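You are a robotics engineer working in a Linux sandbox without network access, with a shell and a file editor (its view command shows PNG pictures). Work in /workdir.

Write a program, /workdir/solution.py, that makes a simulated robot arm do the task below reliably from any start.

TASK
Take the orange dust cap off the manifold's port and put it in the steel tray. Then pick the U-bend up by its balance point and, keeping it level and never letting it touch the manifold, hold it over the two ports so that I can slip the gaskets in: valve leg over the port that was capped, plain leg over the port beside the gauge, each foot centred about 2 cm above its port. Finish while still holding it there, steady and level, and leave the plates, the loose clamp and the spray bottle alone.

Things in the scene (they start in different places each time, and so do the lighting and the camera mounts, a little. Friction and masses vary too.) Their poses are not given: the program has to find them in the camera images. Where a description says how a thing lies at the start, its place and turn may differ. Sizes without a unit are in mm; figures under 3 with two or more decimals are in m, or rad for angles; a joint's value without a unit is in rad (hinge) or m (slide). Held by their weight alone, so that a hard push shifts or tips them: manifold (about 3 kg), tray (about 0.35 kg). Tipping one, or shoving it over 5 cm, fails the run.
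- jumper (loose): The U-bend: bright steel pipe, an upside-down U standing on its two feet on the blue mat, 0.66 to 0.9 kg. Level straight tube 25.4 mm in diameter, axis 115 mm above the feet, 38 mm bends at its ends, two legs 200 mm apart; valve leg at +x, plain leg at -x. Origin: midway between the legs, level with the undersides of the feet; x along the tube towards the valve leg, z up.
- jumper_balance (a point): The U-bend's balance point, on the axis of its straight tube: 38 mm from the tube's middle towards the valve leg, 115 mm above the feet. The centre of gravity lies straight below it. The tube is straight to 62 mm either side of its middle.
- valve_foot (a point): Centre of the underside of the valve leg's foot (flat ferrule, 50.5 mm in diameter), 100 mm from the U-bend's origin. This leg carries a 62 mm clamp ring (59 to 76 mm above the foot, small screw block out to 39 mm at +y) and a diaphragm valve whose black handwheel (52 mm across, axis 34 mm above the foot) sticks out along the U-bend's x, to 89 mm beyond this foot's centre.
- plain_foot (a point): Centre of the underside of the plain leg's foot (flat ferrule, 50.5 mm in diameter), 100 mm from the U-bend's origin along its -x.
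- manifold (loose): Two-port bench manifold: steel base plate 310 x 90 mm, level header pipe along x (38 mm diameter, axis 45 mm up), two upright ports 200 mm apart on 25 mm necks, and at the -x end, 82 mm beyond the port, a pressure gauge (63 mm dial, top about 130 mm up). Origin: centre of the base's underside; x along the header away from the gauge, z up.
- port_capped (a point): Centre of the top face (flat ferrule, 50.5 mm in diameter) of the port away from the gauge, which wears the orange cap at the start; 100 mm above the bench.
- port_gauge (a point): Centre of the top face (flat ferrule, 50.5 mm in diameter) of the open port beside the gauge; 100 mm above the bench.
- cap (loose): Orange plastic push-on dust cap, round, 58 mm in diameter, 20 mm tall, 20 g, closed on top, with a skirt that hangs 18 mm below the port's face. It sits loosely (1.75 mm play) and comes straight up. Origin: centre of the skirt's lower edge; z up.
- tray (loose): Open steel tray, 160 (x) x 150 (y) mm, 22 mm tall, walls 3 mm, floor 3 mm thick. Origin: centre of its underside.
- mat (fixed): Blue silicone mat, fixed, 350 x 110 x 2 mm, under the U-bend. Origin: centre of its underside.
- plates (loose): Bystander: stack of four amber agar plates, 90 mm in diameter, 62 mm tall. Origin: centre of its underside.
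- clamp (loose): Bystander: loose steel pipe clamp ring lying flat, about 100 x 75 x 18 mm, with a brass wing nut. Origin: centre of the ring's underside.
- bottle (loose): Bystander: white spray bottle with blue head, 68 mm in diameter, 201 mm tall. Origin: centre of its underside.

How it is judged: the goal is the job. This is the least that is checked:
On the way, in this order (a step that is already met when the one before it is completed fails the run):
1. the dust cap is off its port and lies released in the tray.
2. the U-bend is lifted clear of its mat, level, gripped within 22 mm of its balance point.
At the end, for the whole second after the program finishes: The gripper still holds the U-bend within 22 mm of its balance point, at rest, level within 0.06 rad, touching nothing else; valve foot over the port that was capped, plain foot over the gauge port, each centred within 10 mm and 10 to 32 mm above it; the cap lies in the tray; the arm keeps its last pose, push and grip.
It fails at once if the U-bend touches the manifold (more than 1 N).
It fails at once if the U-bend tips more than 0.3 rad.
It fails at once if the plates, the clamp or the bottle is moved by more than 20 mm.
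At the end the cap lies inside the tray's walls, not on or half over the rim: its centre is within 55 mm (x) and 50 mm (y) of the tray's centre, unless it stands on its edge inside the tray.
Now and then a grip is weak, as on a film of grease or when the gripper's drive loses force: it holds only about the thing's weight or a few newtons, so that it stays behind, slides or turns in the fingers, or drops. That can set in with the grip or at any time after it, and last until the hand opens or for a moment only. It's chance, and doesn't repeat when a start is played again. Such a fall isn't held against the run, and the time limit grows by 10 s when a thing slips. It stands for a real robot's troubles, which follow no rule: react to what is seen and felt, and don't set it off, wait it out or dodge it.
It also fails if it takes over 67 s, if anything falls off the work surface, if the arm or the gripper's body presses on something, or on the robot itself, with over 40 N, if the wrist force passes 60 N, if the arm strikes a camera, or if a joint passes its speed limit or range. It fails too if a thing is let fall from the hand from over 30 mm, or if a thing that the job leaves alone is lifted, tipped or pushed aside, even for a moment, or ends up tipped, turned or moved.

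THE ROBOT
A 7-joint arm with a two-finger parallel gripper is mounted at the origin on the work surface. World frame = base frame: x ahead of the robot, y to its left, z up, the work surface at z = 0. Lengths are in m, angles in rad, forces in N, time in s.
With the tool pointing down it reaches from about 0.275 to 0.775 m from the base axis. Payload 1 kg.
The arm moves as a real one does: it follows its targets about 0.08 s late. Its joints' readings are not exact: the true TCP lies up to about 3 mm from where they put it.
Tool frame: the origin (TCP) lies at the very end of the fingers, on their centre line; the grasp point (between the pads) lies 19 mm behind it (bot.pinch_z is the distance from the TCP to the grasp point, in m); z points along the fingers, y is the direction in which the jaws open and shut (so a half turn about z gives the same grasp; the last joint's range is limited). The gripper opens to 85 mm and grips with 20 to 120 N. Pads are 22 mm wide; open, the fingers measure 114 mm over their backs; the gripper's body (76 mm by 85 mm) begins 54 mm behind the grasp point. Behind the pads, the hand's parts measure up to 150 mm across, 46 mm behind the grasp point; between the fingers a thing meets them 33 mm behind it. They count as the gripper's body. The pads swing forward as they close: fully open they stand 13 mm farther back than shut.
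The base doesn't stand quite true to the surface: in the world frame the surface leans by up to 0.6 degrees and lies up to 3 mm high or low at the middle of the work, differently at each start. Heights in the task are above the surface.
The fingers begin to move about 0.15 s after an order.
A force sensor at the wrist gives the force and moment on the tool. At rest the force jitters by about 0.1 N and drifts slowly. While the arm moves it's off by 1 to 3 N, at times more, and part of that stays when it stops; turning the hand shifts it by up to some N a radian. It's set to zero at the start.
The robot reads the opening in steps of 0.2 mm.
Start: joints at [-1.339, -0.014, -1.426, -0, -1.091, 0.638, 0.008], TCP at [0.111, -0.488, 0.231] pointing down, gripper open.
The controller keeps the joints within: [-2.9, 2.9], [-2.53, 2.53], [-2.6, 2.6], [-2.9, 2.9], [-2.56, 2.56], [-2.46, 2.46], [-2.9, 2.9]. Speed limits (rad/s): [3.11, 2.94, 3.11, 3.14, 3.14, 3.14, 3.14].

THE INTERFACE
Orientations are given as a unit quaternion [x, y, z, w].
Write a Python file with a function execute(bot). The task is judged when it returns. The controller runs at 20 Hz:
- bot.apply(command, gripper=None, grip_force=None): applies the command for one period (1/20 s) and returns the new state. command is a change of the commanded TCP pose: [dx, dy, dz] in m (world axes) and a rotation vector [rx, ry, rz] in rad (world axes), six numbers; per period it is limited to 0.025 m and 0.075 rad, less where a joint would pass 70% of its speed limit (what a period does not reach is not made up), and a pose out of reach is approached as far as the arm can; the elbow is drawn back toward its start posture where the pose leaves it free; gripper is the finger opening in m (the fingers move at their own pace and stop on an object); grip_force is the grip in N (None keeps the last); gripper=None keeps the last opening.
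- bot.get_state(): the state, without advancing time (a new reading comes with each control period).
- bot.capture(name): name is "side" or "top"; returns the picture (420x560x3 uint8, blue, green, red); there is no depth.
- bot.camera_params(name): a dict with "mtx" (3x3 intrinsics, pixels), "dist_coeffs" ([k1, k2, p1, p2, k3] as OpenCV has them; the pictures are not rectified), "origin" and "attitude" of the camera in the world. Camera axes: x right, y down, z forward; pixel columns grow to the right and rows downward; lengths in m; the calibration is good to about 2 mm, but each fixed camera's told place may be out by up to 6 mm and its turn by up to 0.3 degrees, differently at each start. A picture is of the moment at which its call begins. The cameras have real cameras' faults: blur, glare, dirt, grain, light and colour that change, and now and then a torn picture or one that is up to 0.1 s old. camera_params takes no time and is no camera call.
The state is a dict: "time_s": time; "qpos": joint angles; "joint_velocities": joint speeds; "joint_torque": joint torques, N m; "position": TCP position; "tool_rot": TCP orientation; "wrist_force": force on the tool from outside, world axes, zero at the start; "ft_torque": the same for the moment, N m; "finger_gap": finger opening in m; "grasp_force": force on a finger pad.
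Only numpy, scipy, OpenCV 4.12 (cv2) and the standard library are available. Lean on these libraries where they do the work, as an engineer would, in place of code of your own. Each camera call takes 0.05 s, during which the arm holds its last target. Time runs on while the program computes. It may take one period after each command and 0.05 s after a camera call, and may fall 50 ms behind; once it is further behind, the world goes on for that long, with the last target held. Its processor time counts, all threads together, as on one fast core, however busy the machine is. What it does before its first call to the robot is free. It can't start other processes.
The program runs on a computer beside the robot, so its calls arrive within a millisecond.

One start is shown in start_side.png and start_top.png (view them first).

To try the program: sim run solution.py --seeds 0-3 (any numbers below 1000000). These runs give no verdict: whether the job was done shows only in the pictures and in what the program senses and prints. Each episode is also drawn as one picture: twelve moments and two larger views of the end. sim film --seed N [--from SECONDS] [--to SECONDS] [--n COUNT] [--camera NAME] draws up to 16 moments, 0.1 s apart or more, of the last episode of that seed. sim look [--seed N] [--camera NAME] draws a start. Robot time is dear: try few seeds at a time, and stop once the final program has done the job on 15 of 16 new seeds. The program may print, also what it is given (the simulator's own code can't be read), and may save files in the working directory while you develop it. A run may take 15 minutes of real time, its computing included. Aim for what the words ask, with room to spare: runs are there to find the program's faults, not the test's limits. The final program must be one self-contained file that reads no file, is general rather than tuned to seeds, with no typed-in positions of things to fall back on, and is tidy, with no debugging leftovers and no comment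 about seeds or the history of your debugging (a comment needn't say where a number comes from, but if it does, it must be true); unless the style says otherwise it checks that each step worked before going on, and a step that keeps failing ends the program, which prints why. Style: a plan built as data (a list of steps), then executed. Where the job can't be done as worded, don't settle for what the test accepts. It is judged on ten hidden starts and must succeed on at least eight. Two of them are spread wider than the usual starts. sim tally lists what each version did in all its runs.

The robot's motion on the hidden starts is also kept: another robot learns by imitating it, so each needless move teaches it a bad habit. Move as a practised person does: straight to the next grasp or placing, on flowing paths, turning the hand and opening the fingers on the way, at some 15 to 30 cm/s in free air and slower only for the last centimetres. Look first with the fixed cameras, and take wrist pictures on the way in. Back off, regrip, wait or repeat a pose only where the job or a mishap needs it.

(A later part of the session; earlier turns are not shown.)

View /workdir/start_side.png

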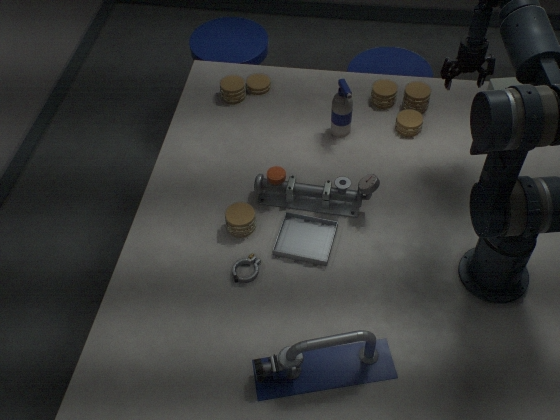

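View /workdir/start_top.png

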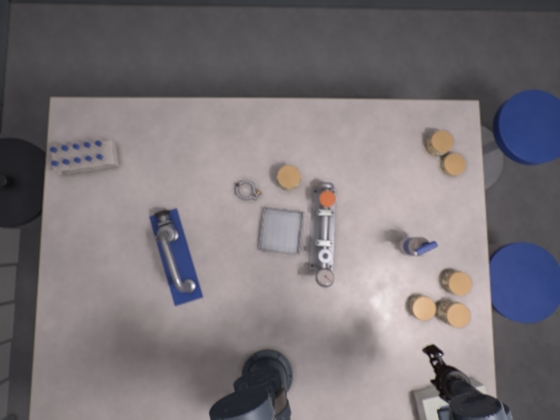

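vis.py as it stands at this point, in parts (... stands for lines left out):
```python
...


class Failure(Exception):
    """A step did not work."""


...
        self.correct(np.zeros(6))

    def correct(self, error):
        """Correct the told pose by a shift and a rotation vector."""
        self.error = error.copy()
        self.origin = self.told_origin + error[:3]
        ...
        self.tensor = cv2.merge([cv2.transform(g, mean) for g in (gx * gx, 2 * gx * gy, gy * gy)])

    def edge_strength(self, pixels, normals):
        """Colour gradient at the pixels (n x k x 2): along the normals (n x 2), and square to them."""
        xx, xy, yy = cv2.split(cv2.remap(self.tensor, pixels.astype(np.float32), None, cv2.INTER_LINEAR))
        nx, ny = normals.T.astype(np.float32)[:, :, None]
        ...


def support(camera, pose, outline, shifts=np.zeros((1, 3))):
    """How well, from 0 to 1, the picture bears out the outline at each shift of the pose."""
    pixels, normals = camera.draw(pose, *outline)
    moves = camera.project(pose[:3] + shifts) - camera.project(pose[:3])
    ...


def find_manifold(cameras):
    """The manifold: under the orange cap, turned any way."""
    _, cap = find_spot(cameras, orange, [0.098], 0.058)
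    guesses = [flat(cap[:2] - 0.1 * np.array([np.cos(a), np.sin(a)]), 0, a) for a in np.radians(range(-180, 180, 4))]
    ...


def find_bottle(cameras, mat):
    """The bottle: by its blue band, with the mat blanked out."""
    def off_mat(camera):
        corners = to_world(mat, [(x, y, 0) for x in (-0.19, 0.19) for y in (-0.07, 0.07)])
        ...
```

```bash
cd /workdir; cat > solution.py <<'E'
"""Put the manifold's dust cap in the tray, then hold the U-bend level, 2 cm above the two ports.

Things are found by laying their outlines on the edges in the two fixed cameras' pictures; the
robot's own base serves to correct the cameras' told poses. The job itself is the list PLAN, at
the end of the file.

A pose is [x, y, z, tilt about x, tilt about y, yaw], in m and rad. The hand's pose is that of
the TCP, with no tilt when the fingers point down; the jaws open along its y.
"""
from collections import Counter, namedtuple

import cv2
import numpy as np
from scipy.linalg import block_diag
from scipy.spatial.transform import Rotation

cv2.setNumThreads(1)

MM = 1e-3
UP = np.array([0.0, 0.0, 1.0])


class Failure(Exception):
    """A step did not work."""


def require(condition, why):
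    if not condition:
        raise Failure(why)


# ---------------------------------------------------------------------------- poses

def unit(v):
    return v / np.maximum(np.linalg.norm(v, axis=-1, keepdims=True), 1e-12)


def wrap(angle):
    return (angle + np.pi) % (2 * np.pi) - np.pi


def bearing(v):
    return np.arctan2(v[1], v[0])


def level(x=0.0, y=0.0, z=0.0, yaw=0.0):
    return np.array([x, y, z, 0.0, 0.0, yaw])


def rotation(pose):
    return cv2.Rodrigues(pose[3:] * [1, 1, 0])[0] @ cv2.Rodrigues(pose[3:] * UP)[0]


def pose_of(position, turn):
    tilt = Rotation.align_vectors(turn[:, 2], UP)[0]
    return np.r_[position, tilt.as_rotvec()[:2], bearing(tilt.inv().apply(turn[:, 0]))]


def to_world(pose, points):
    return np.asarray(points) @ rotation(pose).T + pose[:3]


def to_local(pose, points):
    return (np.asarray(points) - pose[:3]) @ rotation(pose)


def compose(outer, inner):
    return pose_of(to_world(outer, inner[:3]), rotation(outer) @ rotation(inner))


def inverse(pose):
    return pose_of(to_local(pose, np.zeros(3)), rotation(pose).T)


# ---------------------------------------------------------------------------- shapes (given in mm)

SPACING = 5 * MM    # between the points of an outline
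VOXEL = 2 * MM      # of the grid that tells what a shape hides


def spaced(a, b):
    """Points and tangents along a straight line."""
    n = max(1, round(np.linalg.norm(b - a) / SPACING))
    return a + np.outer((np.arange(n) + 0.5) / n, b - a), np.tile(unit(b - a), (n, 1))


class Cylinder:
    """A cylinder from a to b; rims and sides say which end circles, and whether its flanks, show as edges."""

    def __init__(self, a, b, diameter, rims=(0, 1), sides=True):
        self.a, self.b, self.radius = np.array(a) * MM, np.array(b) * MM, diameter * MM / 2
        self.axis, self.rims, self.sides = unit(self.b - self.a), rims, sides
        reach = self.radius * np.sqrt(np.maximum(1 - self.axis ** 2, 0))
        self.low, self.high = np.minimum(self.a, self.b) - reach, np.maximum(self.a, self.b) + reach

    def lines(self):
        """Runs of (points, tangents, how far beside them the edge is seen)."""
        u = unit(np.cross(self.axis, [0.3, 0.9, 0.1]))
        t = np.linspace(0, 2 * np.pi, round(2 * np.pi * self.radius / SPACING), endpoint=False)
        spokes = np.outer(np.cos(t), u) + np.outer(np.sin(t), np.cross(self.axis, u))
        rims = [((self.a, self.b)[k] + self.radius * spokes, np.cross(self.axis, spokes), 0) for k in self.rims]
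        return rims + [(*spaced(self.a, self.b), side * self.radius) for side in (-1, 1) if self.sides]

    def contains(self, p, margin):
        along = (p - self.a) @ self.axis
        across = np.linalg.norm(p - self.a - along[..., None] * self.axis, axis=-1)
        ends = margin if self.rims else -margin
        return (along > ends) & (along < np.linalg.norm(self.b - self.a) - ends) & (across < self.radius - margin)


class Box:
    """A box between two corners; one that isn't drawn only hides what is behind it."""

    def __init__(self, low, high, drawn=True):
        self.low, self.high, self.drawn = np.array(low) * MM, np.array(high) * MM, drawn

    def lines(self):
        corners = [np.where(bits, self.high, self.low) for bits in np.ndindex(2, 2, 2)]
        return [(*spaced(corners[i], corners[i | bit]), 0)
                for i in range(8) for bit in (1, 2, 4) if self.drawn and not i & bit]

    def contains(self, p, margin):
        return np.all((p > self.low + margin) & (p < self.high - margin), axis=-1)


class Shape:
    """A thing made of cylinders and boxes. Its pose is that of the point given as its origin."""

    def __init__(self, *solids, origin=(0, 0, 0)):
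        lines = [(p, t, np.full(len(p), beside)) for s in solids for p, t, beside in s.lines()]
        self.points, self.tangents, self.beside = (np.concatenate(column) for column in zip(*lines))
        self.origin = np.array(origin) * MM
        self.low = np.min([s.low for s in solids], axis=0) - 2 * VOXEL
        high = np.max([s.high for s in solids], axis=0) + 2 * VOXEL
        self.filled = np.zeros(np.ceil((high - self.low) / VOXEL).astype(int) + 1, bool)
        for s in solids:
            first, last = ((corner - self.low) // VOXEL for corner in (s.low, s.high + 2 * VOXEL))
            block = tuple(slice(int(i), int(j)) for i, j in zip(first, last))
            self.filled[block] |= s.contains(np.moveaxis(np.mgrid[block], 0, -1) * VOXEL + self.low, 1.4 * MM)

    def hides(self, points, rays):
        start, rays = ((points - self.low) / VOXEL + 0.5).astype(np.float32), rays.astype(np.float32)
        steps = np.arange(1, min(self.filled.shape[2] * 1.3, 120), 1.2, dtype=np.float32)
        cells = [np.clip((start[:, k, None] + steps * rays[:, k, None]).astype(np.int32), 0, size - 1)
                 for k, size in enumerate(self.filled.shape)]
        return self.filled[tuple(cells)].any(axis=1)

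    def outline(self, pose, eye, every=1):
        """Points and tangents, in the thing's own frame, of the edges that it shows to the eye."""
        points, tangents, beside = self.points[::every], self.tangents[::every], self.beside[::every]
        rays = unit(to_local(pose, eye) + self.origin - points)
        points = points + beside[:, None] * unit(np.cross(tangents, rays))
        seen = (np.abs(np.sum(tangents * rays, axis=1)) < 0.9) & ~self.hides(points, rays)
        return points[seen] - self.origin, tangents[seen]


def bend(side):
    t = np.linspace(0, np.pi / 2, 9)
    arc = np.c_[side * (62 + 38 * np.sin(t)), 0 * t, 77 + 38 * np.cos(t)]
    return [Cylinder(a, b, 25.4, rims=()) for a, b in zip(arc, arc[1:])]


def open_port(x):
    return [Cylinder((x, 0, 93), (x, 0, 100), 50.5, rims=(1,), sides=False),
            Cylinder((x, 0, 99), (x, 0, 100), 21, rims=(1,), sides=False)]


UBEND_PARTS = [
    Cylinder((-62, 0, 115), (62, 0, 115), 25.4, rims=()), *bend(1), *bend(-1),                      # tube
    Cylinder((-100, 0, 8), (-100, 0, 77), 25.4, rims=()),                                           # plain leg
    *(Cylinder((x, 0, 1.5), (x, 0, 8), 50, rims=(0,), sides=False) for x in (-100, 100)),           # feet
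    Cylinder((100, 0, 62), (100, 0, 73), 62), Box((92, 25, 59), (108, 39, 76), drawn=False),        # clamp ring
    Box((84, -17, 10), (135, 17, 58), drawn=False), Box((134, -24, 10), (144, 24, 58)),             # valve
    Cylinder((144, 0, 34), (171, 0, 34), 32, rims=()), Cylinder((171, 0, 34), (188, 0, 34), 50)]    # handwheel
MANIFOLD_PARTS = [
    Box((-155, -45, 0), (155, 45, 6)),                                                              # base plate
    Cylinder((-145, 0, 45), (145, 0, 45), 38, rims=()),                                             # header
    *(Box((x - 9, -26, 19), (x + 9, 26, 71), drawn=False) for x in (-151, 153)),                    # its ends
    *(Box((x - 10, -30, 6), (x + 10, 30, 71)) for x in (-55, 55)),                                  # its brackets
    *(Cylinder((x, 0, 62), (x, 0, 94), 25, rims=()) for x in (-100, 100)), *open_port(-100),        # ports
    Cylinder((-186, 0, 97), (-175, 0, 114), 62)]                                                    # gauge
HAND_ON_TUBE = [Box((22, -45, 94), (54, 45, 160), drawn=False), Box((0, -70, 160), (76, 70, 240), drawn=False)]

BALANCE = (38, 0, 115)      # the U-bend's pose is that of its balance point
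UBEND = Shape(*UBEND_PARTS, origin=BALANCE)
HELD_UBEND = Shape(*UBEND_PARTS, *HAND_ON_TUBE, origin=BALANCE)
CAPPED_MANIFOLD = Shape(*MANIFOLD_PARTS, Cylinder((100, 0, 82), (100, 0, 102), 58))
OPEN_MANIFOLD = Shape(*MANIFOLD_PARTS, *open_port(100))
FLAT_CAP = Shape(Cylinder((0, 0, -10), (0, 0, 10), 58))
CAP_ON_EDGE = Shape(Cylinder((0, -10, 0), (0, 10, 0), 58))
MAT = Shape(Box((-175, -55, 1), (175, 55, 1.5)))
TRAY = Shape(Box((-80, -75, 0), (80, 75, 22)))
BOTTLE = Shape(Cylinder((0, 0, 0), (0, 0, 130), 68, rims=(0,)))
ROBOT_BASE = Shape(Cylinder((0, 0, 0), (0, 0, 4), 184),                                             # flange
                   Cylinder((0, 0, 4), (0, 0, 180), 136, rims=(), sides=False),                     # column
                   Box((0, 30, 150), (80, 110, 200), drawn=False))                                  # shoulder

# Points in their things' own frames, and sizes, in m.
FEET = (np.array([[100, 0, 0], [-100, 0, 0]]) - BALANCE) * MM       # valve leg, plain leg
PORTS = np.array([[100, 0, 100], [-100, 0, 100]]) * MM              # capped, beside the gauge
CAP_ON_PORT = np.array([100, 0, 92]) * MM                           # the cap's centre
TUBE_HEIGHT, TUBE_WIDTH = 115 * MM, 25.4 * MM
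CAP_HEIGHT, CAP_WIDTH = 20 * MM, 58 * MM
MAT_HEIGHT, TRAY_FLOOR = 2 * MM, 3 * MM
BOTTLE_HEIGHT, BOTTLE_RADIUS = 201 * MM, 55 * MM                    # the radius takes in its spray head
HAND_FOOTPRINT = np.array([43, 75]) * MM                            # half sizes, seen from above
UBEND_FOOTPRINT = np.array([165, 40]) * MM


# ---------------------------------------------------------------------------- cameras

class Camera:
    """A fixed camera as a pinhole, with its latest picture, undistorted."""

    def __init__(self, bot, name):
        params = bot.camera_params(name)
        self.bot, self.name = bot, name
        self.matrix = np.asarray(params["mtx"], float)
        self.told_origin = np.asarray(params["origin"], float)
        self.told_turn = Rotation.from_quat(params["attitude"]).as_matrix()
        self.maps = cv2.initUndistortRectifyMap(self.matrix, np.asarray(params["dist_coeffs"]), None,
                                                self.matrix, (560, 420), cv2.CV_32FC1)
        self.correct(np.zeros(6))

    def correct(self, error):
        """Correct the told pose by a shift and a rotation vector."""
        self.error = error.copy()
        self.origin = self.told_origin + error[:3]
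        self.projection = cv2.Rodrigues(error[3:])[0] @ self.told_turn @ self.matrix.T

    def project(self, points):
        p = (points - self.origin) @ self.projection
        return p[..., :2] / p[..., 2:]

    def look(self, careful=True):
        """Take a picture and even out its light and colour. A careful one is the median of three."""
        frames = [self.bot.capture(self.name) for _ in range(3 if careful else 1)]
        frames = [f.astype(np.float32) * np.float32(128 / np.mean(cv2.mean(f)[:3])) for f in frames]
        image = frames[0]
        if careful:
            a, b, c = frames
            image = np.maximum(np.minimum(a, b), np.minimum(np.maximum(a, b), c))
        image = cv2.remap(image, *self.maps, cv2.INTER_CUBIC, borderMode=cv2.BORDER_REPLICATE)
        small = cv2.resize(image, None, fx=0.25, fy=0.25, interpolation=cv2.INTER_AREA)
        light = cv2.medianBlur(cv2.convertScaleAbs(small, alpha=0.5), 25).astype(np.float32) * 2
        self.image = image / (cv2.resize(cv2.blur(light, (7, 7)), image.shape[1::-1]) + 4)
        smooth = cv2.GaussianBlur(self.image, (0, 0), 0.7)
        gx, gy = (cv2.Scharr(smooth, -1, dx, 1 - dx, scale=1 / 32) for dx in (1, 0))
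        mean = np.full((1, 3), 1 / 3, np.float32)
        self.tensor = cv2.merge([cv2.transform(g, mean) for g in (gx * gx, 2 * gx * gy, gy * gy)])

    def sample(self, feature, points):
        """A feature of the picture at an array (n x k x 3) of world points."""
        return cv2.remap(feature(self), self.project(points).astype(np.float32), None, cv2.INTER_LINEAR)

    def gradients(self, pixels, normals):
        """Colour gradient at the pixels (n x k x 2): along the normals (n x 2), and square to them."""
        xx, xy, yy = cv2.split(cv2.remap(self.tensor, pixels.astype(np.float32), None, cv2.INTER_LINEAR))
        nx, ny = normals.T.astype(np.float32)[:, :, None]
        across = xx * (nx * nx) + xy * (nx * ny) + yy * (ny * ny)
        return np.sqrt(np.abs(across)), np.sqrt(np.abs(xx + yy - across))

    def draw(self, pose, outline):
        """Pixels and image normals of the outline of a thing at the pose."""
        points, tangents = outline
        pixels = self.project(to_world(pose, points))
        along = unit(self.project(to_world(pose, points + MM * tangents)) - pixels)
        return pixels, along[:, ::-1] * [1, -1]


CLEAR_EDGE = 0.04   # gradient per pixel, as a share of the bench's brightness


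def orangeness(camera):
    blue, green, red = cv2.split(camera.image)
    return np.maximum(red - green, 0) / (blue + green + red + 0.1)


def blueness(camera):
    blue, green, red = cv2.split(camera.image)
    return np.clip((blue - red) / (blue + green + red + 0.1), 0, 0.12)


def edginess(camera):
    strength = np.sqrt(camera.tensor[..., 0] + camera.tensor[..., 2])
    return strength / (strength + CLEAR_EDGE)


# ---------------------------------------------------------------------------- fitting shapes to pictures

# How far each number of a believed pose may be out, along and about the thing's own axes.
GUESSED = [0.02, 0.02, 0.002, 0.005, 0.005, 0.1]
STANDING = [0.004, 0.004, 0.0003, 0.002, 0.002, 0.02]
IN_THE_HAND = [0.01, 0.0015, 0.008, 0.02, 0.04, 0.01]
FALLEN = [0.01, 0.01, 0.01, 0.1, 0.1, 0.2]

SEEN = 0.27         # the support at which a thing counts as found

AREA = np.array([[0.12, -0.72], [0.92, 0.72]])      # the bench ahead of the arm, where things are looked for
MIDDLE = AREA.mean(axis=0)
GRID = 7 * MM                                       # cell of a plan view of that area

Found = namedtuple("Found", "pose support")


def support(camera, pose, outline, shifts=np.zeros((1, 3))):
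    """How well, from 0 to 1, the picture bears out the outline at each shift of the pose."""
    pixels, normals = camera.draw(pose, outline)
    moves = camera.project(pose[:3] + shifts) - camera.project(pose[:3])
    across, along = camera.gradients(pixels[:, None] + moves, normals)
    return np.mean(np.maximum(across - along, 0) / (across + CLEAR_EDGE), axis=0)


def edge_equations(camera, pose, outline, reach):
    """Weighted rows [A | b]: a small change d of the pose lays the outline on the nearby edges if A d = b."""
    pixels, normals = camera.draw(pose, outline)
    offsets = np.arange(-2 * reach - 0.5, 2 * reach + 0.6, 0.5)
    profile, _ = camera.gradients(pixels[:, None] + offsets[:, None] * normals[:, None], normals)
    before, here, after = profile[:, :-2], profile[:, 1:-1], profile[:, 2:]
    merit = ((here > before) & (here >= after)) * here / (here + CLEAR_EDGE) / (1 + (offsets[1:-1] / reach) ** 2)
    best = np.arange(len(pixels)), merit.argmax(axis=1)
    curve = np.minimum(before - 2 * here + after, -1e-9)[best]
    miss = offsets[1:-1][best[1]] + np.clip((before - after)[best] / curve, -1, 1) / 4
    points = to_world(pose, outline[0])
    slope = np.array([np.sum((camera.project(points + MM * axis) - pixels) * normals, axis=1) / MM
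                      for axis in np.eye(3)]).T
    return np.c_[slope, np.cross(points - pose[:3], slope), miss] * merit[best][:, None] / 1.5


def solve(rows):
    rows = np.vstack(rows)
    return np.linalg.lstsq(rows[:, :-1], rows[:, -1])[0]


def fit(cameras, shape, belief, spread, reaches=(2, 1.5, 1, 1)):
    """Refine a believed pose on the pictures' edges; each round reaches so many pixels for them."""
    pose = belief.copy()
    trust = block_diag(*[rotation(belief).T] * 2) / np.array(spread)[:, None]
    outlines = [shape.outline(pose, c.origin) for c in cameras]
    for reach in reaches:
        pose += solve([edge_equations(c, pose, o, reach) for c, o in zip(cameras, outlines)]
                      + [np.c_[trust, trust @ (belief - pose)]])
    return Found(pose, np.mean([support(c, pose, o) for c, o in zip(cameras, outlines)]))


def search(cameras, shape, guesses, radius, spread=GUESSED, every=3):
    """The best supported pose within the radius, sideways, of any of the guesses."""
    steps = np.arange(-radius, radius + MM, 3 * MM)
    shifts = np.array([(x, y, 0) for x in steps for y in steps])
    scores = np.array([sum(support(c, pose, shape.outline(pose, c.origin, every), shifts) for c in cameras)
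                       for pose in guesses])
    finalists = [guesses[i] + level(*shifts[scores[i].argmax()]) for i in np.argsort(-scores.max(axis=1))[:3]]
    return max((fit(cameras, shape, pose, spread) for pose in finalists), key=lambda found: found.support)


def bench_slope(xy):
    """Factors that give the bench's height at a place from its [height in the middle, tilt about x, about y]."""
    return np.array([1, xy[1] - MIDDLE[1], MIDDLE[0] - xy[0]])


def calibrate(cameras, things, reaches):
    """Refine together the cameras' poses, the lie of the bench and the things (shape, pose, height) on it.

    The robot's base, which stands at the origin, ties them all to the world frame."""
    n = 6 * len(cameras)
    x = np.concatenate([c.error for c in cameras] + [np.zeros(3)] + [pose for _, pose, _ in things])
    pick = np.eye(len(x))
    slots = [slice(i, i + 6) for i in range(n + 3, len(x), 6)]
    spread = np.r_[np.tile([2.5 * MM] * 3 + [0.002] * 3, len(cameras)), 2 * MM, 0.005, 0.005]
    ties = [np.c_[pick[:n + 3], np.zeros(n + 3)] / spread[:, None]]
    for (_, pose, height), slot in zip(things, slots):
        on_bench = np.array([bench_slope(pose), [0, 1, 0], [0, 0, 1]]) @ pick[n:n + 3]
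        ties.append(np.c_[pick[slot][2:5] - on_bench, [height, 0, 0]] / (0.3 * MM))
    ties = np.vstack(ties)
    movers = [(shape, pick[slot]) for (shape, _, _), slot in zip(things, slots)] + [(ROBOT_BASE, 0 * pick[:6])]
    views = [(c, pick[6 * k:6 * k + 6], mover, shape.outline(mover @ x, c.origin))
             for k, c in enumerate(cameras) for shape, mover in movers]
    for reach in reaches:
        rows = [np.c_[ties[:, :-1], ties[:, -1] - ties[:, :-1] @ x]]
        for camera, error, mover, outline in views:
            pose = mover @ x
            motion = mover - error
            motion[:3] -= np.cross(error[3:].T, pose[:3] - camera.origin).T
            local = np.linalg.qr(edge_equations(camera, pose, outline, reach), mode="r")
            rows.append(np.c_[local[:, :6] @ motion, local[:, 6]])
        x += solve(rows)
        for k, camera in enumerate(cameras):
            camera.correct(x[6 * k:6 * k + 6])
    return x[n:n + 3], [x[slot] for slot in slots]


# ---------------------------------------------------------------------------- finding things

def plan_views(cameras, feature, z):
    """Each camera's feature, laid onto the level plane at height z."""
    x, y = np.mgrid[AREA[0, 0]:AREA[1, 0]:GRID, AREA[0, 1]:AREA[1, 1]:GRID]
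    return [c.sample(feature, np.dstack([x, y, np.full_like(x, z)])) for c in cameras]


def peak(plan):
    _, value, _, (column, row) = cv2.minMaxLoc(plan)
    return value, AREA[0] + GRID * np.array([row, column])


def find_spot(cameras, feature, heights):
    """The clearest hand-sized spot of a colour that all the cameras see at one of the heights."""
    def spot(z):
        views = [cv2.GaussianBlur(v, (0, 0), 2) - cv2.blur(v, (21, 21)) for v in plan_views(cameras, feature, z)]
        value, xy = peak(np.prod(np.maximum(views, 0), axis=0))
        return value, np.r_[xy, z]
    return max(map(spot, heights), key=lambda s: s[0])[1]


def find_rectangle(plan, size, degrees, filled):
    """Pose of the rectangle, filled or in outline, that matches the plan view best at one of the turns."""
    half = int(np.hypot(*size) / 2 / GRID) + 4
    cells = np.moveaxis(np.mgrid[-half:half + 1, -half:half + 1], 0, -1) * GRID

    def match(yaw):
        outside = np.max(np.abs(cells @ rotation(level(yaw=yaw))[:2, :2]) - np.array(size) / 2, axis=-1)
        wanted = outside < 0 if filled else np.abs(outside) < 7 * MM
        unwanted = (outside < 25 * MM) & ~wanted
        value, xy = peak(cv2.filter2D(plan, -1, (wanted / wanted.sum() - unwanted / unwanted.sum()).astype(np.float32)))
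        return value, level(*xy, yaw=yaw)
    return max(map(match, np.radians(degrees)), key=lambda m: m[0])[1]


def find_mat(cameras):
    plan = sum(plan_views(cameras, blueness, MAT_HEIGHT))
    return fit(cameras, MAT, find_rectangle(plan, (0.35, 0.11), range(-90, 90, 6), filled=True), GUESSED, (4, 3, 2, 2))


def find_manifold(cameras):
    """The manifold: under the orange cap, turned any way."""
    x, y, _ = find_spot(cameras, orangeness, [PORTS[0, 2]])
    guesses = [level(x - PORTS[0, 0] * np.cos(a), y - PORTS[0, 0] * np.sin(a), yaw=a)
               for a in np.radians(range(-180, 180, 4))]
    rough = search(cameras, CAPPED_MANIFOLD, guesses, 6 * MM, every=9).pose
    return search(cameras, CAPPED_MANIFOLD, [rough + level(yaw=a) for a in (-0.03, 0, 0.03)], 9 * MM)


def find_ubend(cameras, mat):
    """The U-bend: standing along its mat, either way round."""
    guesses = [compose(mat + level(z=MAT_HEIGHT, yaw=end + turn), level(25 * MM, 0, TUBE_HEIGHT))
               for end in (0, np.pi) for turn in np.linspace(-0.18, 0.18, 7)]
    return search(cameras, UBEND, guesses, 36 * MM)


def find_tray(cameras):
    plan = sum(plan_views(cameras, edginess, 14 * MM))
    rough = find_rectangle(plan, (0.155, 0.155), range(-45, 45, 6), filled=False)
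    return search(cameras, TRAY, [rough + level(yaw=a + b) for a in (0, np.pi / 2) for b in (-0.05, 0, 0.05)], 18 * MM)


def find_bottle(cameras, mat):
    """The bottle: by its blue band, with the mat blanked out."""
    def off_mat(camera):
        corners = camera.project(to_world(mat, [(x, y, 0) for x in (-0.19, 0.19) for y in (-0.07, 0.07)]))
        return cv2.fillConvexPoly(blueness(camera), cv2.convexHull(corners.astype(np.int32)), 0)
    x, y, _ = find_spot(cameras, off_mat, [75 * MM])
    return search(cameras, BOTTLE, [level(x, y)], 36 * MM, every=1)


def orange_at(camera, point):
    """How orange the picture is where a cap at the point would show, even if mostly hidden."""
    x, y = np.mgrid[-0.03:0.031:2 * MM, -0.03:0.031:2 * MM]
    return np.percentile(camera.sample(orangeness, point + np.dstack([x, y, 0 * x])), 90)


# ---------------------------------------------------------------------------- the arm

PERIOD = 0.05
SPEED, ACCELERATION = 0.28, 0.7
CREEP = 0.04                                        # speed at which a move lands
LEVER = np.array([1, 1, 1, 0.25, 0.25, 0.25])       # m of path that each number of a pose counts for
FINGER_DELAY = 3                                    # periods
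LIGHT_GRIP, FIRM_GRIP = 20, 80
FINGERS_DOWN = np.diag([1.0, -1.0, -1.0])


def arch(start, goal, over, lift, land):
    """A path that rises straight by lift, sweeps across at the height over, and comes straight down by land."""
    def corner(a, b, c):
        t = np.linspace(0, 1, 60)[:, None]
        return (1 - t) ** 2 * a + 2 * t * (1 - t) * b + t ** 2 * c
    up, down = start + level(z=max(over - start[2], 0)), goal + level(z=max(over - goal[2], land))
    cut = (down - up) * min(0.12 / np.linalg.norm((down - up) * LEVER), 0.5)
    return np.vstack([start, corner(start + level(z=min(lift, up[2] - start[2])), up, up + cut),
                      corner(down - cut, down, goal + level(z=land)), goal])


def timed(path, speed):
    """One pose a period along the path, easing off at both ends and in the bends."""
    along = np.r_[0, np.cumsum(np.linalg.norm(np.diff(path * LEVER, axis=0), axis=1))]
    s, ds = np.linspace(0, along[-1] + 1e-6, max(int(along[-1] / (2 * MM)), 5), retstep=True)
    poses = np.array([np.interp(s, along, column) for column in path.T]).T
    bends = np.linalg.norm(np.gradient(np.gradient(poses * LEVER, ds, axis=0), ds, axis=0), axis=1)
    limit = np.minimum(CREEP + 4 * np.minimum(s[-1] - s, s + 0.005), speed) ** 2
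    limit = np.minimum(limit, 1.4 * ACCELERATION / (bends + 1e-6))
    limit[[0, -1]] = 0
    gain = 2 * ACCELERATION * s
    v = np.sqrt(np.minimum(np.minimum.accumulate(limit - gain) + gain,
                           np.minimum.accumulate((limit + gain)[::-1])[::-1] - gain).clip(0))
    times = np.r_[0, np.cumsum(2 * ds / (v[1:] + v[:-1]))]
    ticks = np.linspace(0, times[-1], int(np.ceil(times[-1] / PERIOD)) + 1)[1:]
    return np.array([np.interp(ticks, times, column) for column in poses.T]).T


class Arm:
    """Moves and grips, and all the while feels whether what is held is still held."""

    def __init__(self, bot):
        self.bot, self.state = bot, bot.get_state()
        self.target = self.pose()
        self.held = None        # finger gap and pad force of the grip to be watched

    def pose(self):
        return pose_of(self.state["position"], Rotation.from_quat(self.state["tool_rot"]).as_matrix() @ FINGERS_DOWN)

    @property
    def gap(self):
        return self.state["finger_gap"]

    def step(self, target=None, **fingers):
        target = self.target if target is None else target
        turn = Rotation.from_matrix(rotation(target) @ rotation(self.target).T).as_rotvec()
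        self.state = self.bot.apply(np.r_[target[:3] - self.target[:3], turn], **fingers)
        self.target = target

    def grip_fault(self):
        if self.held and self.gap < self.held[0] - 5 * MM:
            return "it has slipped out of the fingers"
        if self.held and self.state["grasp_force"] < 0.3 * self.held[1]:
            return "the grip has gone slack"
        return None

    def wait(self, periods, **fingers):
        for _ in range(periods):
            self.step(**fingers)
            require(not self.grip_fault(), self.grip_fault())

    def move(self, goal, over=None, lift=0.0, land=0.0, speed=SPEED, touch=None, **fingers):
        """Move to the goal, arching over a height if one is given.

        Returns False if, in the last 3 cm, an upward push of more than touch ended the move early."""
        start, goal = self.target.copy(), goal.copy()
        for pose in (start, goal):      # the yaw nearest to the arm's bearing keeps the last joint in range
            pose[5] = bearing(pose) + wrap(pose[5] - bearing(pose))
        aside = np.linalg.norm(((goal - start) * LEVER)[[0, 1, 5]])
        path = arch(start, goal, over, lift, land) if over and aside > 12 * MM else np.array([start, goal])
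        pushes = [self.state["wrist_force"][2]]
        for pose in timed(path, speed):
            stride = pose - start
            start = pose
            self.step(pose, **fingers)
            pushes.append(self.state["wrist_force"][2])
            fault = self.grip_fault()
            if fault:
                for share in (0.7, 0.4, 0.15):
                    self.step(self.target + share * stride)
                raise Failure(fault)
            landing = np.linalg.norm(pose[:3] - goal[:3]) < 0.03
            if touch and landing and pushes[-1] - np.median(pushes[-12:]) > touch:
                self.step(self.pose())
                return False
        if np.linalg.norm(self.state["position"] - goal[:3]) > 10 * MM:
            self.target = self.pose()
            raise Failure("the arm did not get where it was sent")
        return True

    def grip(self, width, force):
        """Close on a thing of known width, moving over to centre on it if one pad touches early.

        Returns how far the hand moved over."""
        jaws, shift = rotation(self.target)[:, 1], np.zeros(3)
        nearly = width + 2 * MM
        for order in [*np.arange(self.gap - 3 * MM, nearly, -3 * MM)] + [nearly] * (FINGER_DELAY + 1):
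            before = self.state
            self.step(gripper=order, grip_force=LIGHT_GRIP)
            if not shift.any() and self.state["grasp_force"] > 0.25:
                side = np.sign((self.state["wrist_force"] - before["wrist_force"]) @ jaws)
                shift = side * jaws * ((self.gap + before["finger_gap"]) / 2 - width) / 2
                self.step(self.target + level(*shift))
        self.wait(FINGER_DELAY + 2, gripper=0.0, grip_force=force)
        require(abs(self.gap - width) < 6 * MM, f"the fingers closed to {self.gap / MM:.0f} mm, not on the thing")
        self.held = self.gap, force
        return shift

    def release(self, gap):
        """Open the fingers, and wait until they have let go."""
        self.held = None
        for _ in range(20):
            self.step(gripper=gap, grip_force=LIGHT_GRIP)
            if self.gap > gap - 5 * MM:
                return
        raise Failure("the fingers do not open")


# ---------------------------------------------------------------------------- the job

PLAY = 20 * MM          # how much wider than a thing the fingers are opened
TRAVEL = 0.165          # a height that clears everything but the bottle
HOVER = 45 * MM         # of the feet above the ports, where the hold is first looked at
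HOLD = 20 * MM          # and at the end

Cap = namedtuple("Cap", "grasp width hang")     # the hand's pose, the gap, and how far it reaches below the TCP


def clearance(pose, footprint, point):
    """Distance, seen from above, from a rectangle round the pose to the point."""
    return np.linalg.norm(np.maximum(np.abs(to_local(pose, [*point[:2], pose[2]])[:2]) - footprint, 0))


class Job:
    """The robot and what is known of the scene."""

    def __init__(self, bot):
        self.arm, self.pinch = Arm(bot), bot.pinch_z
        self.top, self.side = self.cameras = [Camera(bot, "top"), Camera(bot, "side")]
        self.bench = self.manifold = self.tray = self.bottle = None
        self.ubend = None       # where it stands, or last stood
        self.grasp = None       # the hand's pose in the U-bend's frame
        self.cap = None
        self.cap_orange = None  # how orange the cap looks to the side camera
        self.cap_in_tray = False

    def bench_height(self, xy):
        return bench_slope(xy) @ self.bench

    def sees_cap(self, point):
        return orange_at(self.side, point) > 0.55 * self.cap_orange

    def travel(self, goal, low=TRAVEL, hang=0.0, footprint=HAND_FOOTPRINT, **how):
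        """Arch to the goal with the load's underside at the height low, or higher if the bottle is in the way."""
        way = np.linspace(self.arm.target, goal, 20)
        way[:, 5] = way[0, 5] + np.linspace(0, wrap(goal[5] - way[0, 5]), 20)
        if min(clearance(pose, footprint, self.bottle) for pose in way) < BOTTLE_RADIUS + 15 * MM:
            low = BOTTLE_HEIGHT + 30 * MM
        return self.arm.move(goal, over=low + hang, **how)

    def carry(self, ubend, land):
        """Carry the U-bend to a pose."""
        self.travel(compose(ubend, self.grasp), hang=TUBE_HEIGHT - self.pinch, footprint=UBEND_FOOTPRINT,
                    lift=0.04, land=land)

    def stand_back(self):
        """Swing the arm out of both cameras' way, and look."""
        yaw = bearing(self.arm.target) - 0.7
        self.travel(level(0.45 * np.cos(yaw), 0.45 * np.sin(yaw), 0.26, yaw), low=0.26, lift=0.04)
        for camera in self.cameras:
            camera.look()

    def over_ports(self, gap):
        """The U-bend's pose with its feet centred that far above the ports."""
        return compose(self.manifold, level(*(PORTS[0] - FEET[0] + gap * UP)))

    def held_ubend(self):
        return compose(self.arm.pose(), inverse(self.grasp))

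    def plan_cap_grasp(self, centre, yaw, obstacles=(), clutter=lambda pose: 0.0):
        """Grip the flat cap with the jaws turned as near to the yaw as the things round it allow."""
        def cost(pose):
            overlap = sum(max(radius + 10 * MM - clearance(pose, HAND_FOOTPRINT, place), 0)
                          for place, radius in [(self.bottle, BOTTLE_RADIUS), *obstacles])
            return 20 * overlap + clutter(pose) + 0.03 * abs(pose[5] - yaw)
        yaw = bearing(centre) + wrap(2 * (yaw - bearing(centre))) / 2
        z = max(centre[2] - CAP_HEIGHT / 2, self.bench_height(centre) + 2 * MM)
        self.cap = Cap(min((level(*centre[:2], z, yaw + a) for a in np.radians(range(-75, 91, 15))), key=cost),
                       CAP_WIDTH, 0.0)


def survey(job):
    cameras = job.cameras
    for camera in cameras:
        camera.correct(np.zeros(6))
        camera.look()
    mat = find_mat(cameras)
    require(mat.support > SEEN, "the mat is not to be seen")
    _, (mat,) = calibrate(cameras, [(MAT, mat.pose, 0)], (4, 3, 2, 1.5))
    found = {"manifold": find_manifold(cameras), "U-bend": find_ubend(cameras, mat), "tray": find_tray(cameras)}
    for name, thing in found.items():
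        require(thing.support > SEEN, f"the {name} is not to be seen")
    job.bench, (job.manifold, job.ubend, job.tray, _) = calibrate(
        cameras, [(CAPPED_MANIFOLD, found["manifold"].pose, 0),
                  (UBEND, found["U-bend"].pose, MAT_HEIGHT + TUBE_HEIGHT),
                  (TRAY, found["tray"].pose, 0), (MAT, mat, 0)], (2, 1.5, 1, 1, 0.8))
    job.bottle = find_bottle(cameras, mat).pose
    cap = to_world(job.manifold, CAP_ON_PORT)
    job.cap_orange = orange_at(job.side, cap)
    job.plan_cap_grasp(cap, job.manifold[5])


def grip_cap(job):
    grasp, width, _ = job.cap
    require(job.travel(grasp, land=0.03, touch=10, gripper=width + PLAY), "a finger came down on something")
    shift = job.arm.grip(width, LIGHT_GRIP)
    if np.linalg.norm(to_local(job.manifold, grasp[:3]) - CAP_ON_PORT) < 12 * MM:
        # The port has been felt, which says more about where it is than the cameras' calibration does.
        job.manifold = job.manifold + level(*shift)
        job.side.correct(job.side.error + level(*shift))


def put_cap_in_tray(job):
    yaw = job.arm.target[5] + wrap(2 * (job.ubend[5] - job.arm.target[5])) / 4      # halfway to the next grasp
    goal = level(*to_world(job.tray, (TRAY_FLOOR + 3 * MM + job.cap.hang) * UP), yaw)
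    job.travel(goal, low=0.15, hang=job.cap.hang, lift=0.025, land=0.03, touch=7)
    job.arm.release(job.cap.width + 16 * MM)
    for careful in (False, True):
        job.side.look(careful)
        job.cap_in_tray = job.sees_cap(to_world(job.tray, CAP_HEIGHT * UP))
        if job.cap_in_tray:
            return
    raise Failure("the cap is not to be seen in the tray")


def find_cap_again(job):
    """After a mishap: the cap is still on its port, or lies wherever it fell."""
    arm = job.arm
    on_port = to_world(job.manifold, CAP_ON_PORT)
    if arm.gap > job.cap.width - 5 * MM and arm.held:       # still in the fingers: set it down, don't drop it
        arm.held = None
        return put_cap_in_tray(job)
    arm.release(CAP_WIDTH + PLAY)
    if np.linalg.norm(arm.target[:2] - on_port[:2]) < 0.05:
        job.side.look()
        capped, bare = (fit([job.side], shape, job.manifold, STANDING) for shape in (CAPPED_MANIFOLD, OPEN_MANIFOLD))
        cap = fit([job.side], FLAT_CAP, level(*to_world(capped.pose, CAP_ON_PORT)), STANDING)
        if job.sees_cap(on_port) and cap.support > SEEN and capped.support > bare.support - 0.02:
            job.manifold = capped.pose
            return job.plan_cap_grasp(to_world(job.manifold, CAP_ON_PORT), job.manifold[5])
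    job.stand_back()
    spot = find_spot(job.cameras, orangeness, np.arange(0.015, 0.12, 0.01))
    require(job.sees_cap(spot), "the cap is not to be seen anywhere")
    flat = search(job.cameras, FLAT_CAP, [level(*spot) - level(z=dz) for dz in (0, 6 * MM, 12 * MM)], 12 * MM, FALLEN, 1)
    upright = [level(*spot[:2], job.bench_height(spot) + CAP_WIDTH / 2, a) for a in np.radians(range(0, 180, 15))]
    on_edge = search(job.cameras, CAP_ON_EDGE, upright, 15 * MM, FALLEN, 1)
    pose = max(flat, on_edge, key=lambda found: found.support).pose
    job.cap_in_tray = np.abs(to_local(job.tray, pose[:3])[:2]).max() < 46 * MM and pose[2] < job.tray[2] + 0.04
    if on_edge.support > flat.support:
        yaw = bearing(pose) + wrap(2 * (pose[5] - bearing(pose))) / 2
        job.cap = Cap(level(*pose[:2], pose[2] - 14 * MM, yaw), CAP_HEIGHT, CAP_WIDTH / 2 - 14 * MM)
        return None
    fingers = np.array([[(x, side * y, 0) for x in np.linspace(-0.014, 0.014, 5) for side in (-1, 1)]
                        for y in np.linspace(0.038, 0.062, 7)])
    tall = [(to_world(thing, (x, 0, 0)), 0.035) for thing in (job.manifold, job.ubend)
            for x in np.linspace(-0.15, 0.15, 11) if pose[2] < 0.08]
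    return job.plan_cap_grasp(pose[:3], bearing(pose), tall,
                              lambda grasp: job.top.sample(edginess, to_world(grasp, fingers)).mean())


def grip_ubend(job):
    def twist(flip):    # of the last joint, at worst
        return max(abs(wrap(thing[5] + flip - bearing(thing))) for thing in (job.ubend, job.manifold))
    job.grasp = level(z=-job.pinch, yaw=min((0, np.pi), key=twist))
    goal = compose(job.ubend, job.grasp)
    if job.arm.target[2] < goal[2] - 0.03:      # the fingers may still be round the cap: narrow them once clear
        fingers = {}
    else:
        fingers = {"gripper": TUBE_WIDTH + PLAY}
    require(job.travel(goal, lift=0.03, land=0.04, touch=10, **fingers), "a finger came down on something")
    job.ubend = job.ubend + level(*job.arm.grip(TUBE_WIDTH, FIRM_GRIP))


def carry_ubend(job):
    job.carry(job.over_ports(HOVER), land=0.0)


def measure_hold(job):
    """See how the U-bend hangs in the hand. Returns how far its feet are from where they were thought to be."""
    job.arm.wait(2)
    belief = job.held_ubend()
    guesses = [compose(belief, np.array([0, 0, -slide, 0, pitch, 0]))
               for slide in (0, 7 * MM, 14 * MM) for pitch in (0, -0.07, 0.07, -0.14, 0.14)]
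    for _ in range(2):
        job.side.look()
        job.arm.wait(1)
        ubend = fit([job.side], HELD_UBEND, belief, IN_THE_HAND)
        if ubend.support < 0.38:
            ubend = max(ubend, search([job.side], HELD_UBEND, guesses, 0, IN_THE_HAND), key=lambda f: f.support)
        if ubend.support > SEEN:
            job.grasp = compose(inverse(ubend.pose), job.arm.pose())
            return np.linalg.norm(to_world(ubend.pose, FEET) - to_world(belief, FEET), axis=1).max()
    print("The side camera can't make out the U-bend in the hand; going by the feel of the grip.")
    return 0.0


def lower_ubend(job):
    if measure_hold(job) > 7 * MM:
        require(measure_hold(job) < 2 * MM, "the U-bend is sliding in the fingers")
    require(np.linalg.norm(job.grasp[:3] + job.pinch * UP) < 12 * MM and np.linalg.norm(job.grasp[3:5]) < 0.15,
            "the U-bend has shifted too far in the fingers")
    manifold = fit([job.side], OPEN_MANIFOLD, job.manifold, STANDING)
    if manifold.support > SEEN:
        job.manifold = manifold.pose
    job.arm.move(compose(job.over_ports(HOLD), job.grasp))


def confirm_hold(job):
    for _ in range(3):
        require(measure_hold(job) < 6 * MM, "the U-bend is sliding in the fingers")
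        ubend = job.held_ubend()
        miss = to_local(job.manifold, to_world(ubend, FEET)) - PORTS - HOLD * UP
        if np.abs(miss).max() < 4 * MM and np.linalg.norm(ubend[3:5]) < 0.03:
            return
        job.arm.move(compose(job.over_ports(HOLD), job.grasp))
    raise Failure("the feet do not settle over the ports")


def set_ubend_down(job):
    """Stand the U-bend where it was picked up, feeling for the mat."""
    arm = job.arm
    arm.held = arm.gap, 0.0     # a slack grip is no news now; only a loss is
    place = compose(job.ubend, job.grasp)
    height = arm.target[2] - place[2]
    if np.linalg.norm(arm.target[:2] - place[:2]) < 0.04:
        arm.move(place + level(z=np.clip(height, 0, 0.02)))
    else:
        job.carry(job.ubend + level(z=0.02), land=0.03)
    arm.move(place - level(z=2 * MM), speed=0.025, touch=4, grip_force=LIGHT_GRIP)


def find_ubend_again(job):
    """After a mishap: let go of the U-bend safely, and see where it stands."""
    arm = job.arm
    carried = arm.held is not None
    if carried and arm.gap > TUBE_WIDTH - 7 * MM:
        try:
            set_ubend_down(job)
        except Failure as why:
            print(f"While setting the U-bend down: {why}.")
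    arm.release(TUBE_WIDTH + PLAY)
    last = job.held_ubend() if carried else job.ubend
    last = level(*last[:2], job.bench_height(last) + MAT_HEIGHT + TUBE_HEIGHT, last[5])
    job.side.look()
    guesses = [pose + level(yaw=a) for pose in (last, job.ubend) for a in (-0.1, -0.05, 0, 0.05, 0.1)]
    found = search([job.side], HELD_UBEND, guesses, 21 * MM, [0.02, 0.02, *STANDING[2:5], 0.1])
    if found.support < 0.33:
        job.stand_back()
        found = search(job.cameras, UBEND, [last + level(yaw=a) for a in np.linspace(-0.6, 0.6, 21)], 0.09)
        require(found.support > SEEN, "the U-bend is no longer standing on the bench")
    job.ubend = found.pose


# A step that fails is followed by its recovery, and the plan goes on at the step named by resume.
Step = namedtuple("Step", "name action recovery resume skip", defaults=(None, None, lambda job: False))

PLAN = [
    Step("survey the bench", survey),
    Step("grip the cap", grip_cap, find_cap_again, "grip the cap", skip=lambda job: job.cap_in_tray),
    Step("put the cap in the tray", put_cap_in_tray, find_cap_again, "grip the cap", skip=lambda job: job.cap_in_tray),
    Step("grip the U-bend", grip_ubend, find_ubend_again, "grip the U-bend"),
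    Step("carry the U-bend over the ports", carry_ubend, find_ubend_again, "grip the U-bend"),
    Step("lower the U-bend", lower_ubend, find_ubend_again, "grip the U-bend"),
    Step("confirm the hold", confirm_hold, find_ubend_again, "grip the U-bend"),
]
TRIES = 4       # for each step


def execute(bot):
    job, failures, index = Job(bot), Counter(), 0
    names = [step.name for step in PLAN]
    while index < len(PLAN):
        step = PLAN[index]
        try:
            if not step.skip(job):
                step.action(job)
            index += 1
        except Failure as why:
            print(f"Could not {step.name}: {why}.")
            failures[step.name] += 1
            try:
                require(failures[step.name] < TRIES, f"that has now failed {TRIES} times")
                if step.recovery:
                    step.recovery(job)
            except Failure as end:
                print(f"Stopping: {end}.")
                return
            index = names.index(step.resume or step.name)
    print("The cap is in the tray and the U-bend is held over the ports.")
E
python3 - <<'E'
s=open('/workdir/solution.py').read()
# fingers change their opening only once they have risen clear
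s=s.replace('''    goal = compose(job.ubend, job.grasp)
    if job.arm.target[2] < goal[2] - 0.03:      # the fingers may still be round the cap: narrow them once clear
        fingers = {}
    else:
        fingers = {"gripper": TUBE_WIDTH + PLAY}
    require(job.travel(goal, lift=0.03, land=0.04, touch=10, **fingers), "a finger came down on something")
''','''    require(job.travel(compose(job.ubend, job.grasp), lift=0.03, land=0.04, touch=10, gap=TUBE_WIDTH + PLAY),
            "a finger came down on something")
''')
s=s.replace("touch=10, gripper=width + PLAY)","touch=10, gap=width + PLAY)")
s=s.replace('''speed=SPEED, touch=None, **fingers):
        """Move to the goal, arching over a height if one is given.
''','''speed=SPEED, touch=None, gap=None):
        """Move to the goal, arching over a height if one is given; the fingers go to the gap on the way.
''')
s=s.replace('''        for pose in timed(path, speed):
            stride = pose - start
            start = pose
            self.step(pose, **fingers)
''','''        poses = timed(path, speed)
        for pose, stride in zip(poses, np.diff(poses, axis=0, prepend=[start])):
            self.step(pose, gripper=gap if np.linalg.norm(pose[:3] - start[:3]) > 2 * lift else None)
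''')
s=s.replace('''    arm.move(place - level(z=2 * MM), speed=0.025, touch=4, grip_force=LIGHT_GRIP)''','''    arm.step(grip_force=LIGHT_GRIP)
    arm.move(place - level(z=2 * MM), speed=0.025, touch=4)''')
open('/workdir/solution.py','w').write(s)
E
cat > harness.py <<'E'

# ---- development harness (not part of the solution)
import pickle, os, time, traceback
np.set_printoptions(precision=1,suppress=True,linewidth=200,floatmode='fixed')
LOG=dict(states=[],pics=[],marks=[])
FAULT=globals().get('FAULT')
class Rec:
    def __init__(s,bot): s.b=bot; s.pinch_z=bot.pinch_z; s.tag=''; s.n=0
    def get_state(s): return s.b.get_state()
    def camera_params(s,n): p=s.b.camera_params(n); LOG[n]=p; return p
    def capture(s,n): f=s.b.capture(n); LOG['pics'].append((s.tag,n,f)); return f
    def apply(s,c,**k):
        s.n+=1
        if FAULT: k=FAULT(s,k)
        st=s.b.apply(c,**k); LOG['states'].append((s.tag,c,k,st)); return st
JOB=[]
def _wrap(f):
    def g(job):
        JOB[:]=[job]; b=job.arm.bot; b.tag=f.__name__; b.n=0; LOG['marks'].append('%s@%.1f'%(f.__name__,b.get_state()['time_s']))
        r=f(job)
        if f is survey: LOG['survey']=dict(bench=job.bench,man=job.manifold,ub=job.ubend,tray=job.tray,bottle=job.bottle,err=[c.error for c in job.cameras])
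        return r
    return g
PLAN=[s._replace(action=_wrap(s.action),recovery=s.recovery and _wrap(s.recovery)) for s in PLAN]
_grip=Arm.grip
def grip(self,w,f):
    sh=_grip(self,w,f); print('  grip %.1f gf %.0f shift %.1f'%(self.gap*1e3,self.state['grasp_force'],sh@rotation(self.target)[:,1]*1e3)); return sh
Arm.grip=grip
_mh=measure_hold
def measure_hold(job):
    d=_mh(job); u=job.held_ubend()
    print('  hold moved %.1f'%(d*1e3),'grasp',(job.grasp+level(z=job.pinch))*1e3,'feet',((to_local(job.manifold,to_world(u,FEET))-PORTS)*1e3).ravel(),'tilt %.3f'%np.linalg.norm(u[3:5]),'sup %.2f'%support(job.side,u,HELD_UBEND.outline(u,job.side.origin))[0]); return d
_execute=execute
def execute(bot):
    r=Rec(bot); name='log/%d.pkl'%(time.time()*1000%1e9)
    try: _execute(r)
    except Exception: print(traceback.format_exc())
    job=JOB[0]; LOG['end']=dict(man=job.manifold,grasp=job.grasp,err=[c.error for c in job.cameras],state=bot.get_state())
    if 'survey' in LOG: print('  manifold moved',(job.manifold-LOG['survey']['man'])*1e3)
    print(' ',*LOG['marks'],'end@%.1f'%bot.get_state()['time_s'],name)
    if 'AFTER' in globals(): AFTER(job,r)
    pickle.dump(LOG,open(name,'wb'))
E
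mkdir -p log; cat solution.py harness.py > run2.py; sim run run2.py --seeds 2-5
```

```text
seed 2: ran (14.08 s, 0.18 s of it while the program computed)
  peaks (forces smoothed over 0.04 s; joint_speed as a share of its limit): {'wrist_N': 17.96, 'joint_speed': 0.17}
  printed:
      grip 57.4 gf 20 shift 0.0
      grip 23.3 gf 78 shift 0.0
    Traceback (most recent call last):
      File "/workdir/run2.py", line 911, in execute
        try: _execute(r)
             ~~~~~~~~^^^
      File "/workdir/run2.py", line 862, in execute
        step.action(job)
        ~~~~~~~~~~~^^^^^
      File "/workdir/run2.py", line 895, in g
        r=f(job)
      File "/workdir/run2.py", line 783, in lower_ubend
        if measure_hold(job) > 7 * MM:
           ~~~~~~~~~~~~^^^^^
      File "/workdir/run2.py", line 906, in measure_hold
        d=_mh(job); u=job.held_ubend()
      File "/workdir/run2.py", line 767, in measure_hold
        guesses = [compose(belief, np.array([0, 0, -slide, 0, pitch, 0]))
                   ~~~~~~~^^^^^^^^^^^^^^^^^^^^^^^^^^^^^^^^^^^^^^^^^^^^^^^
      File "/workdir/run2.py", line 68, in compose
        return pose_of(to_world(outer, inner[:3]), rotation(outer) @ rotation(inner))
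                                                                     ~~~~~~~~^^^^^^^
      File "/workdir/run2.py", line 51, in rotation
        return cv2.Rodrigues(pose[3:] * [1, 1, 0])[0] @ cv2.Rodrigues(pose[3:] * UP)[0]
               ~~~~~~~~~~~~~^^^^^^^^^^^^^^^^^^^^^^
    cv2.error: OpenCV(4.12.0) /io/opencv/modules/calib3d/src/calibration_base.cpp:151: error: (-210:Unsupported format or combination of formats) The matrices must have 32f or 64f data type in function 'Rodrigues'
    
    
      manifold moved [0.0 0.0 0.0 0.0 0.0 0.0]
      survey@0.0 grip_cap@0.5 put_cap_in_tray@4.1 grip_ubend@6.5 carry_ubend@9.7 lower_ubend@12.7 end@12.8 log/217854655.pkl
seed 3: ran (15.47 s, 0.28 s of it while the program computed)
  peaks (forces smoothed over 0.04 s; joint_speed as a share of its limit): {'wrist_N': 17.14, 'joint_speed': 0.24}
  printed:
      grip 57.2 gf 21 shift 0.0
      grip 23.3 gf 78 shift 1.8
    Traceback (most recent call last):
      File "/workdir/run2.py", line 911, in execute
        try: _execute(r)
             ~~~~~~~~^^^
      File "/workdir/run2.py", line 862, in execute
        step.action(job)
        ~~~~~~~~~~~^^^^^
      File "/workdir/run2.py", line 895, in g
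        r=f(job)
      File "/workdir/run2.py", line 783, in lower_ubend
        if measure_hold(job) > 7 * MM:
           ~~~~~~~~~~~~^^^^^
      File "/workdir/run2.py", line 906, in measure_hold
        d=_mh(job); u=job.held_ubend()
      File "/workdir/run2.py", line 767, in measure_hold
        guesses = [compose(belief, np.array([0, 0, -slide, 0, pitch, 0]))
                   ~~~~~~~^^^^^^^^^^^^^^^^^^^^^^^^^^^^^^^^^^^^^^^^^^^^^^^
      File "/workdir/run2.py", line 68, in compose
        return pose_of(to_world(outer, inner[:3]), rotation(outer) @ rotation(inner))
                                                                     ~~~~~~~~^^^^^^^
      File "/workdir/run2.py", line 51, in rotation
        return cv2.Rodrigues(pose[3:] * [1, 1, 0])[0] @ cv2.Rodrigues(pose[3:] * UP)[0]
               ~~~~~~~~~~~~~^^^^^^^^^^^^^^^^^^^^^^
    cv2.error: OpenCV(4.12.0) /io/opencv/modules/calib3d/src/calibration_base.cpp:151: error: (-210:Unsupported format or combination of formats) The matrices must have 32f or 64f data type in function 'Rodrigues'
    
    
      manifold moved [0.0 0.0 0.0 0.0 0.0 0.0]
      survey@0.0 grip_cap@0.6 put_cap_in_tray@4.4 grip_ubend@7.0 carry_ubend@10.5 lower_ubend@14.1 end@14.2 log/217854451.pkl
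seed 4: ran (14.32 s, 0.28 s of it while the program computed)
  peaks (forces smoothed over 0.04 s; joint_speed as a share of its limit): {'wrist_N': 17.15, 'joint_speed': 0.18}
  printed:
      grip 58.1 gf 21 shift 0.0
      grip 23.5 gf 78 shift 0.0
    Traceback (most recent call last):
      File "/workdir/run2.py", line 911, in execute
        try: _execute(r)
             ~~~~~~~~^^^
      File "/workdir/run2.py", line 862, in execute
        step.action(job)
        ~~~~~~~~~~~^^^^^
      File "/workdir/run2.py", line 895, in g
        r=f(job)
      File "/workdir/run2.py", line 783, in lower_ubend
        if measure_hold(job) > 7 * MM:
           ~~~~~~~~~~~~^^^^^
      File "/workdir/run2.py", line 906, in measure_hold
        d=_mh(job); u=job.held_ubend()
      File "/workdir/run2.py", line 767, in measure_hold
        guesses = [compose(belief, np.array([0, 0, -slide, 0, pitch, 0]))
                   ~~~~~~~^^^^^^^^^^^^^^^^^^^^^^^^^^^^^^^^^^^^^^^^^^^^^^^
      File "/workdir/run2.py", line 68, in compose
        return pose_of(to_world(outer, inner[:3]), rotation(outer) @ rotation(inner))
                                                                     ~~~~~~~~^^^^^^^
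      File "/workdir/run2.py", line 51, in rotation
        return cv2.Rodrigues(pose[3:] * [1, 1, 0])[0] @ cv2.Rodrigues(pose[3:] * UP)[0]
               ~~~~~~~~~~~~~^^^^^^^^^^^^^^^^^^^^^^
    cv2.error: OpenCV(4.12.0) /io/opencv/modules/calib3d/src/calibration_base.cpp:151: error: (-210:Unsupported format or combination of formats) The matrices must have 32f or 64f data type in function 'Rodrigues'
    
    
      manifold moved [0.0 0.0 0.0 0.0 0.0 0.0]
      survey@0.0 grip_cap@0.6 put_cap_in_tray@4.3 grip_ubend@6.9 carry_ubend@9.9 lower_ubend@12.9 end@13.0 log/217854021.pkl
seed 5: ran (15.29 s, 0.24 s of it while the program computed)
  peaks (forces smoothed over 0.04 s; joint_speed as a share of its limit): {'wrist_N': 15.46, 'joint_speed': 0.21}
  printed:
      grip 57.0 gf 21 shift 0.0
      grip 23.5 gf 78 shift 0.0
    Traceback (most recent call last):
      File "/workdir/run2.py", line 911, in execute
        try: _execute(r)
             ~~~~~~~~^^^
      File "/workdir/run2.py", line 862, in execute
        step.action(job)
        ~~~~~~~~~~~^^^^^
      File "/workdir/run2.py", line 895, in g
        r=f(job)
      File "/workdir/run2.py", line 783, in lower_ubend
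        if measure_hold(job) > 7 * MM:
           ~~~~~~~~~~~~^^^^^
      File "/workdir/run2.py", line 906, in measure_hold
        d=_mh(job); u=job.held_ubend()
      File "/workdir/run2.py", line 767, in measure_hold
        guesses = [compose(belief, np.array([0, 0, -slide, 0, pitch, 0]))
                   ~~~~~~~^^^^^^^^^^^^^^^^^^^^^^^^^^^^^^^^^^^^^^^^^^^^^^^
      File "/workdir/run2.py", line 68, in compose
        return pose_of(to_world(outer, inner[:3]), rotation(outer) @ rotation(inner))
                                                                     ~~~~~~~~^^^^^^^
      File "/workdir/run2.py", line 51, in rotation
        return cv2.Rodrigues(pose[3:] * [1, 1, 0])[0] @ cv2.Rodrigues(pose[3:] * UP)[0]
               ~~~~~~~~~~~~~^^^^^^^^^^^^^^^^^^^^^^
    cv2.error: OpenCV(4.12.0) /io/opencv/modules/calib3d/src/calibration_base.cpp:151: error: (-210:Unsupported format or combination of formats) The matrices must have 32f or 64f data type in function 'Rodrigues'
    
    
      manifold moved [0.0 0.0 0.0 0.0 0.0 0.0]
      survey@0.0 grip_cap@0.5 put_cap_in_tray@4.1 grip_ubend@7.1 carry_ubend@10.2 lower_ubend@13.9 end@14.0 log/217855015.pkl
seed 2 drawn, picture: /workdir/pics/film_18_2.png
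seed 3 drawn, picture: /workdir/pics/film_18_3.png
seed 4 drawn, picture: /workdir/pics/film_18_4.png
seed 5 drawn, picture: /workdir/pics/film_18_5.png
4 run
```

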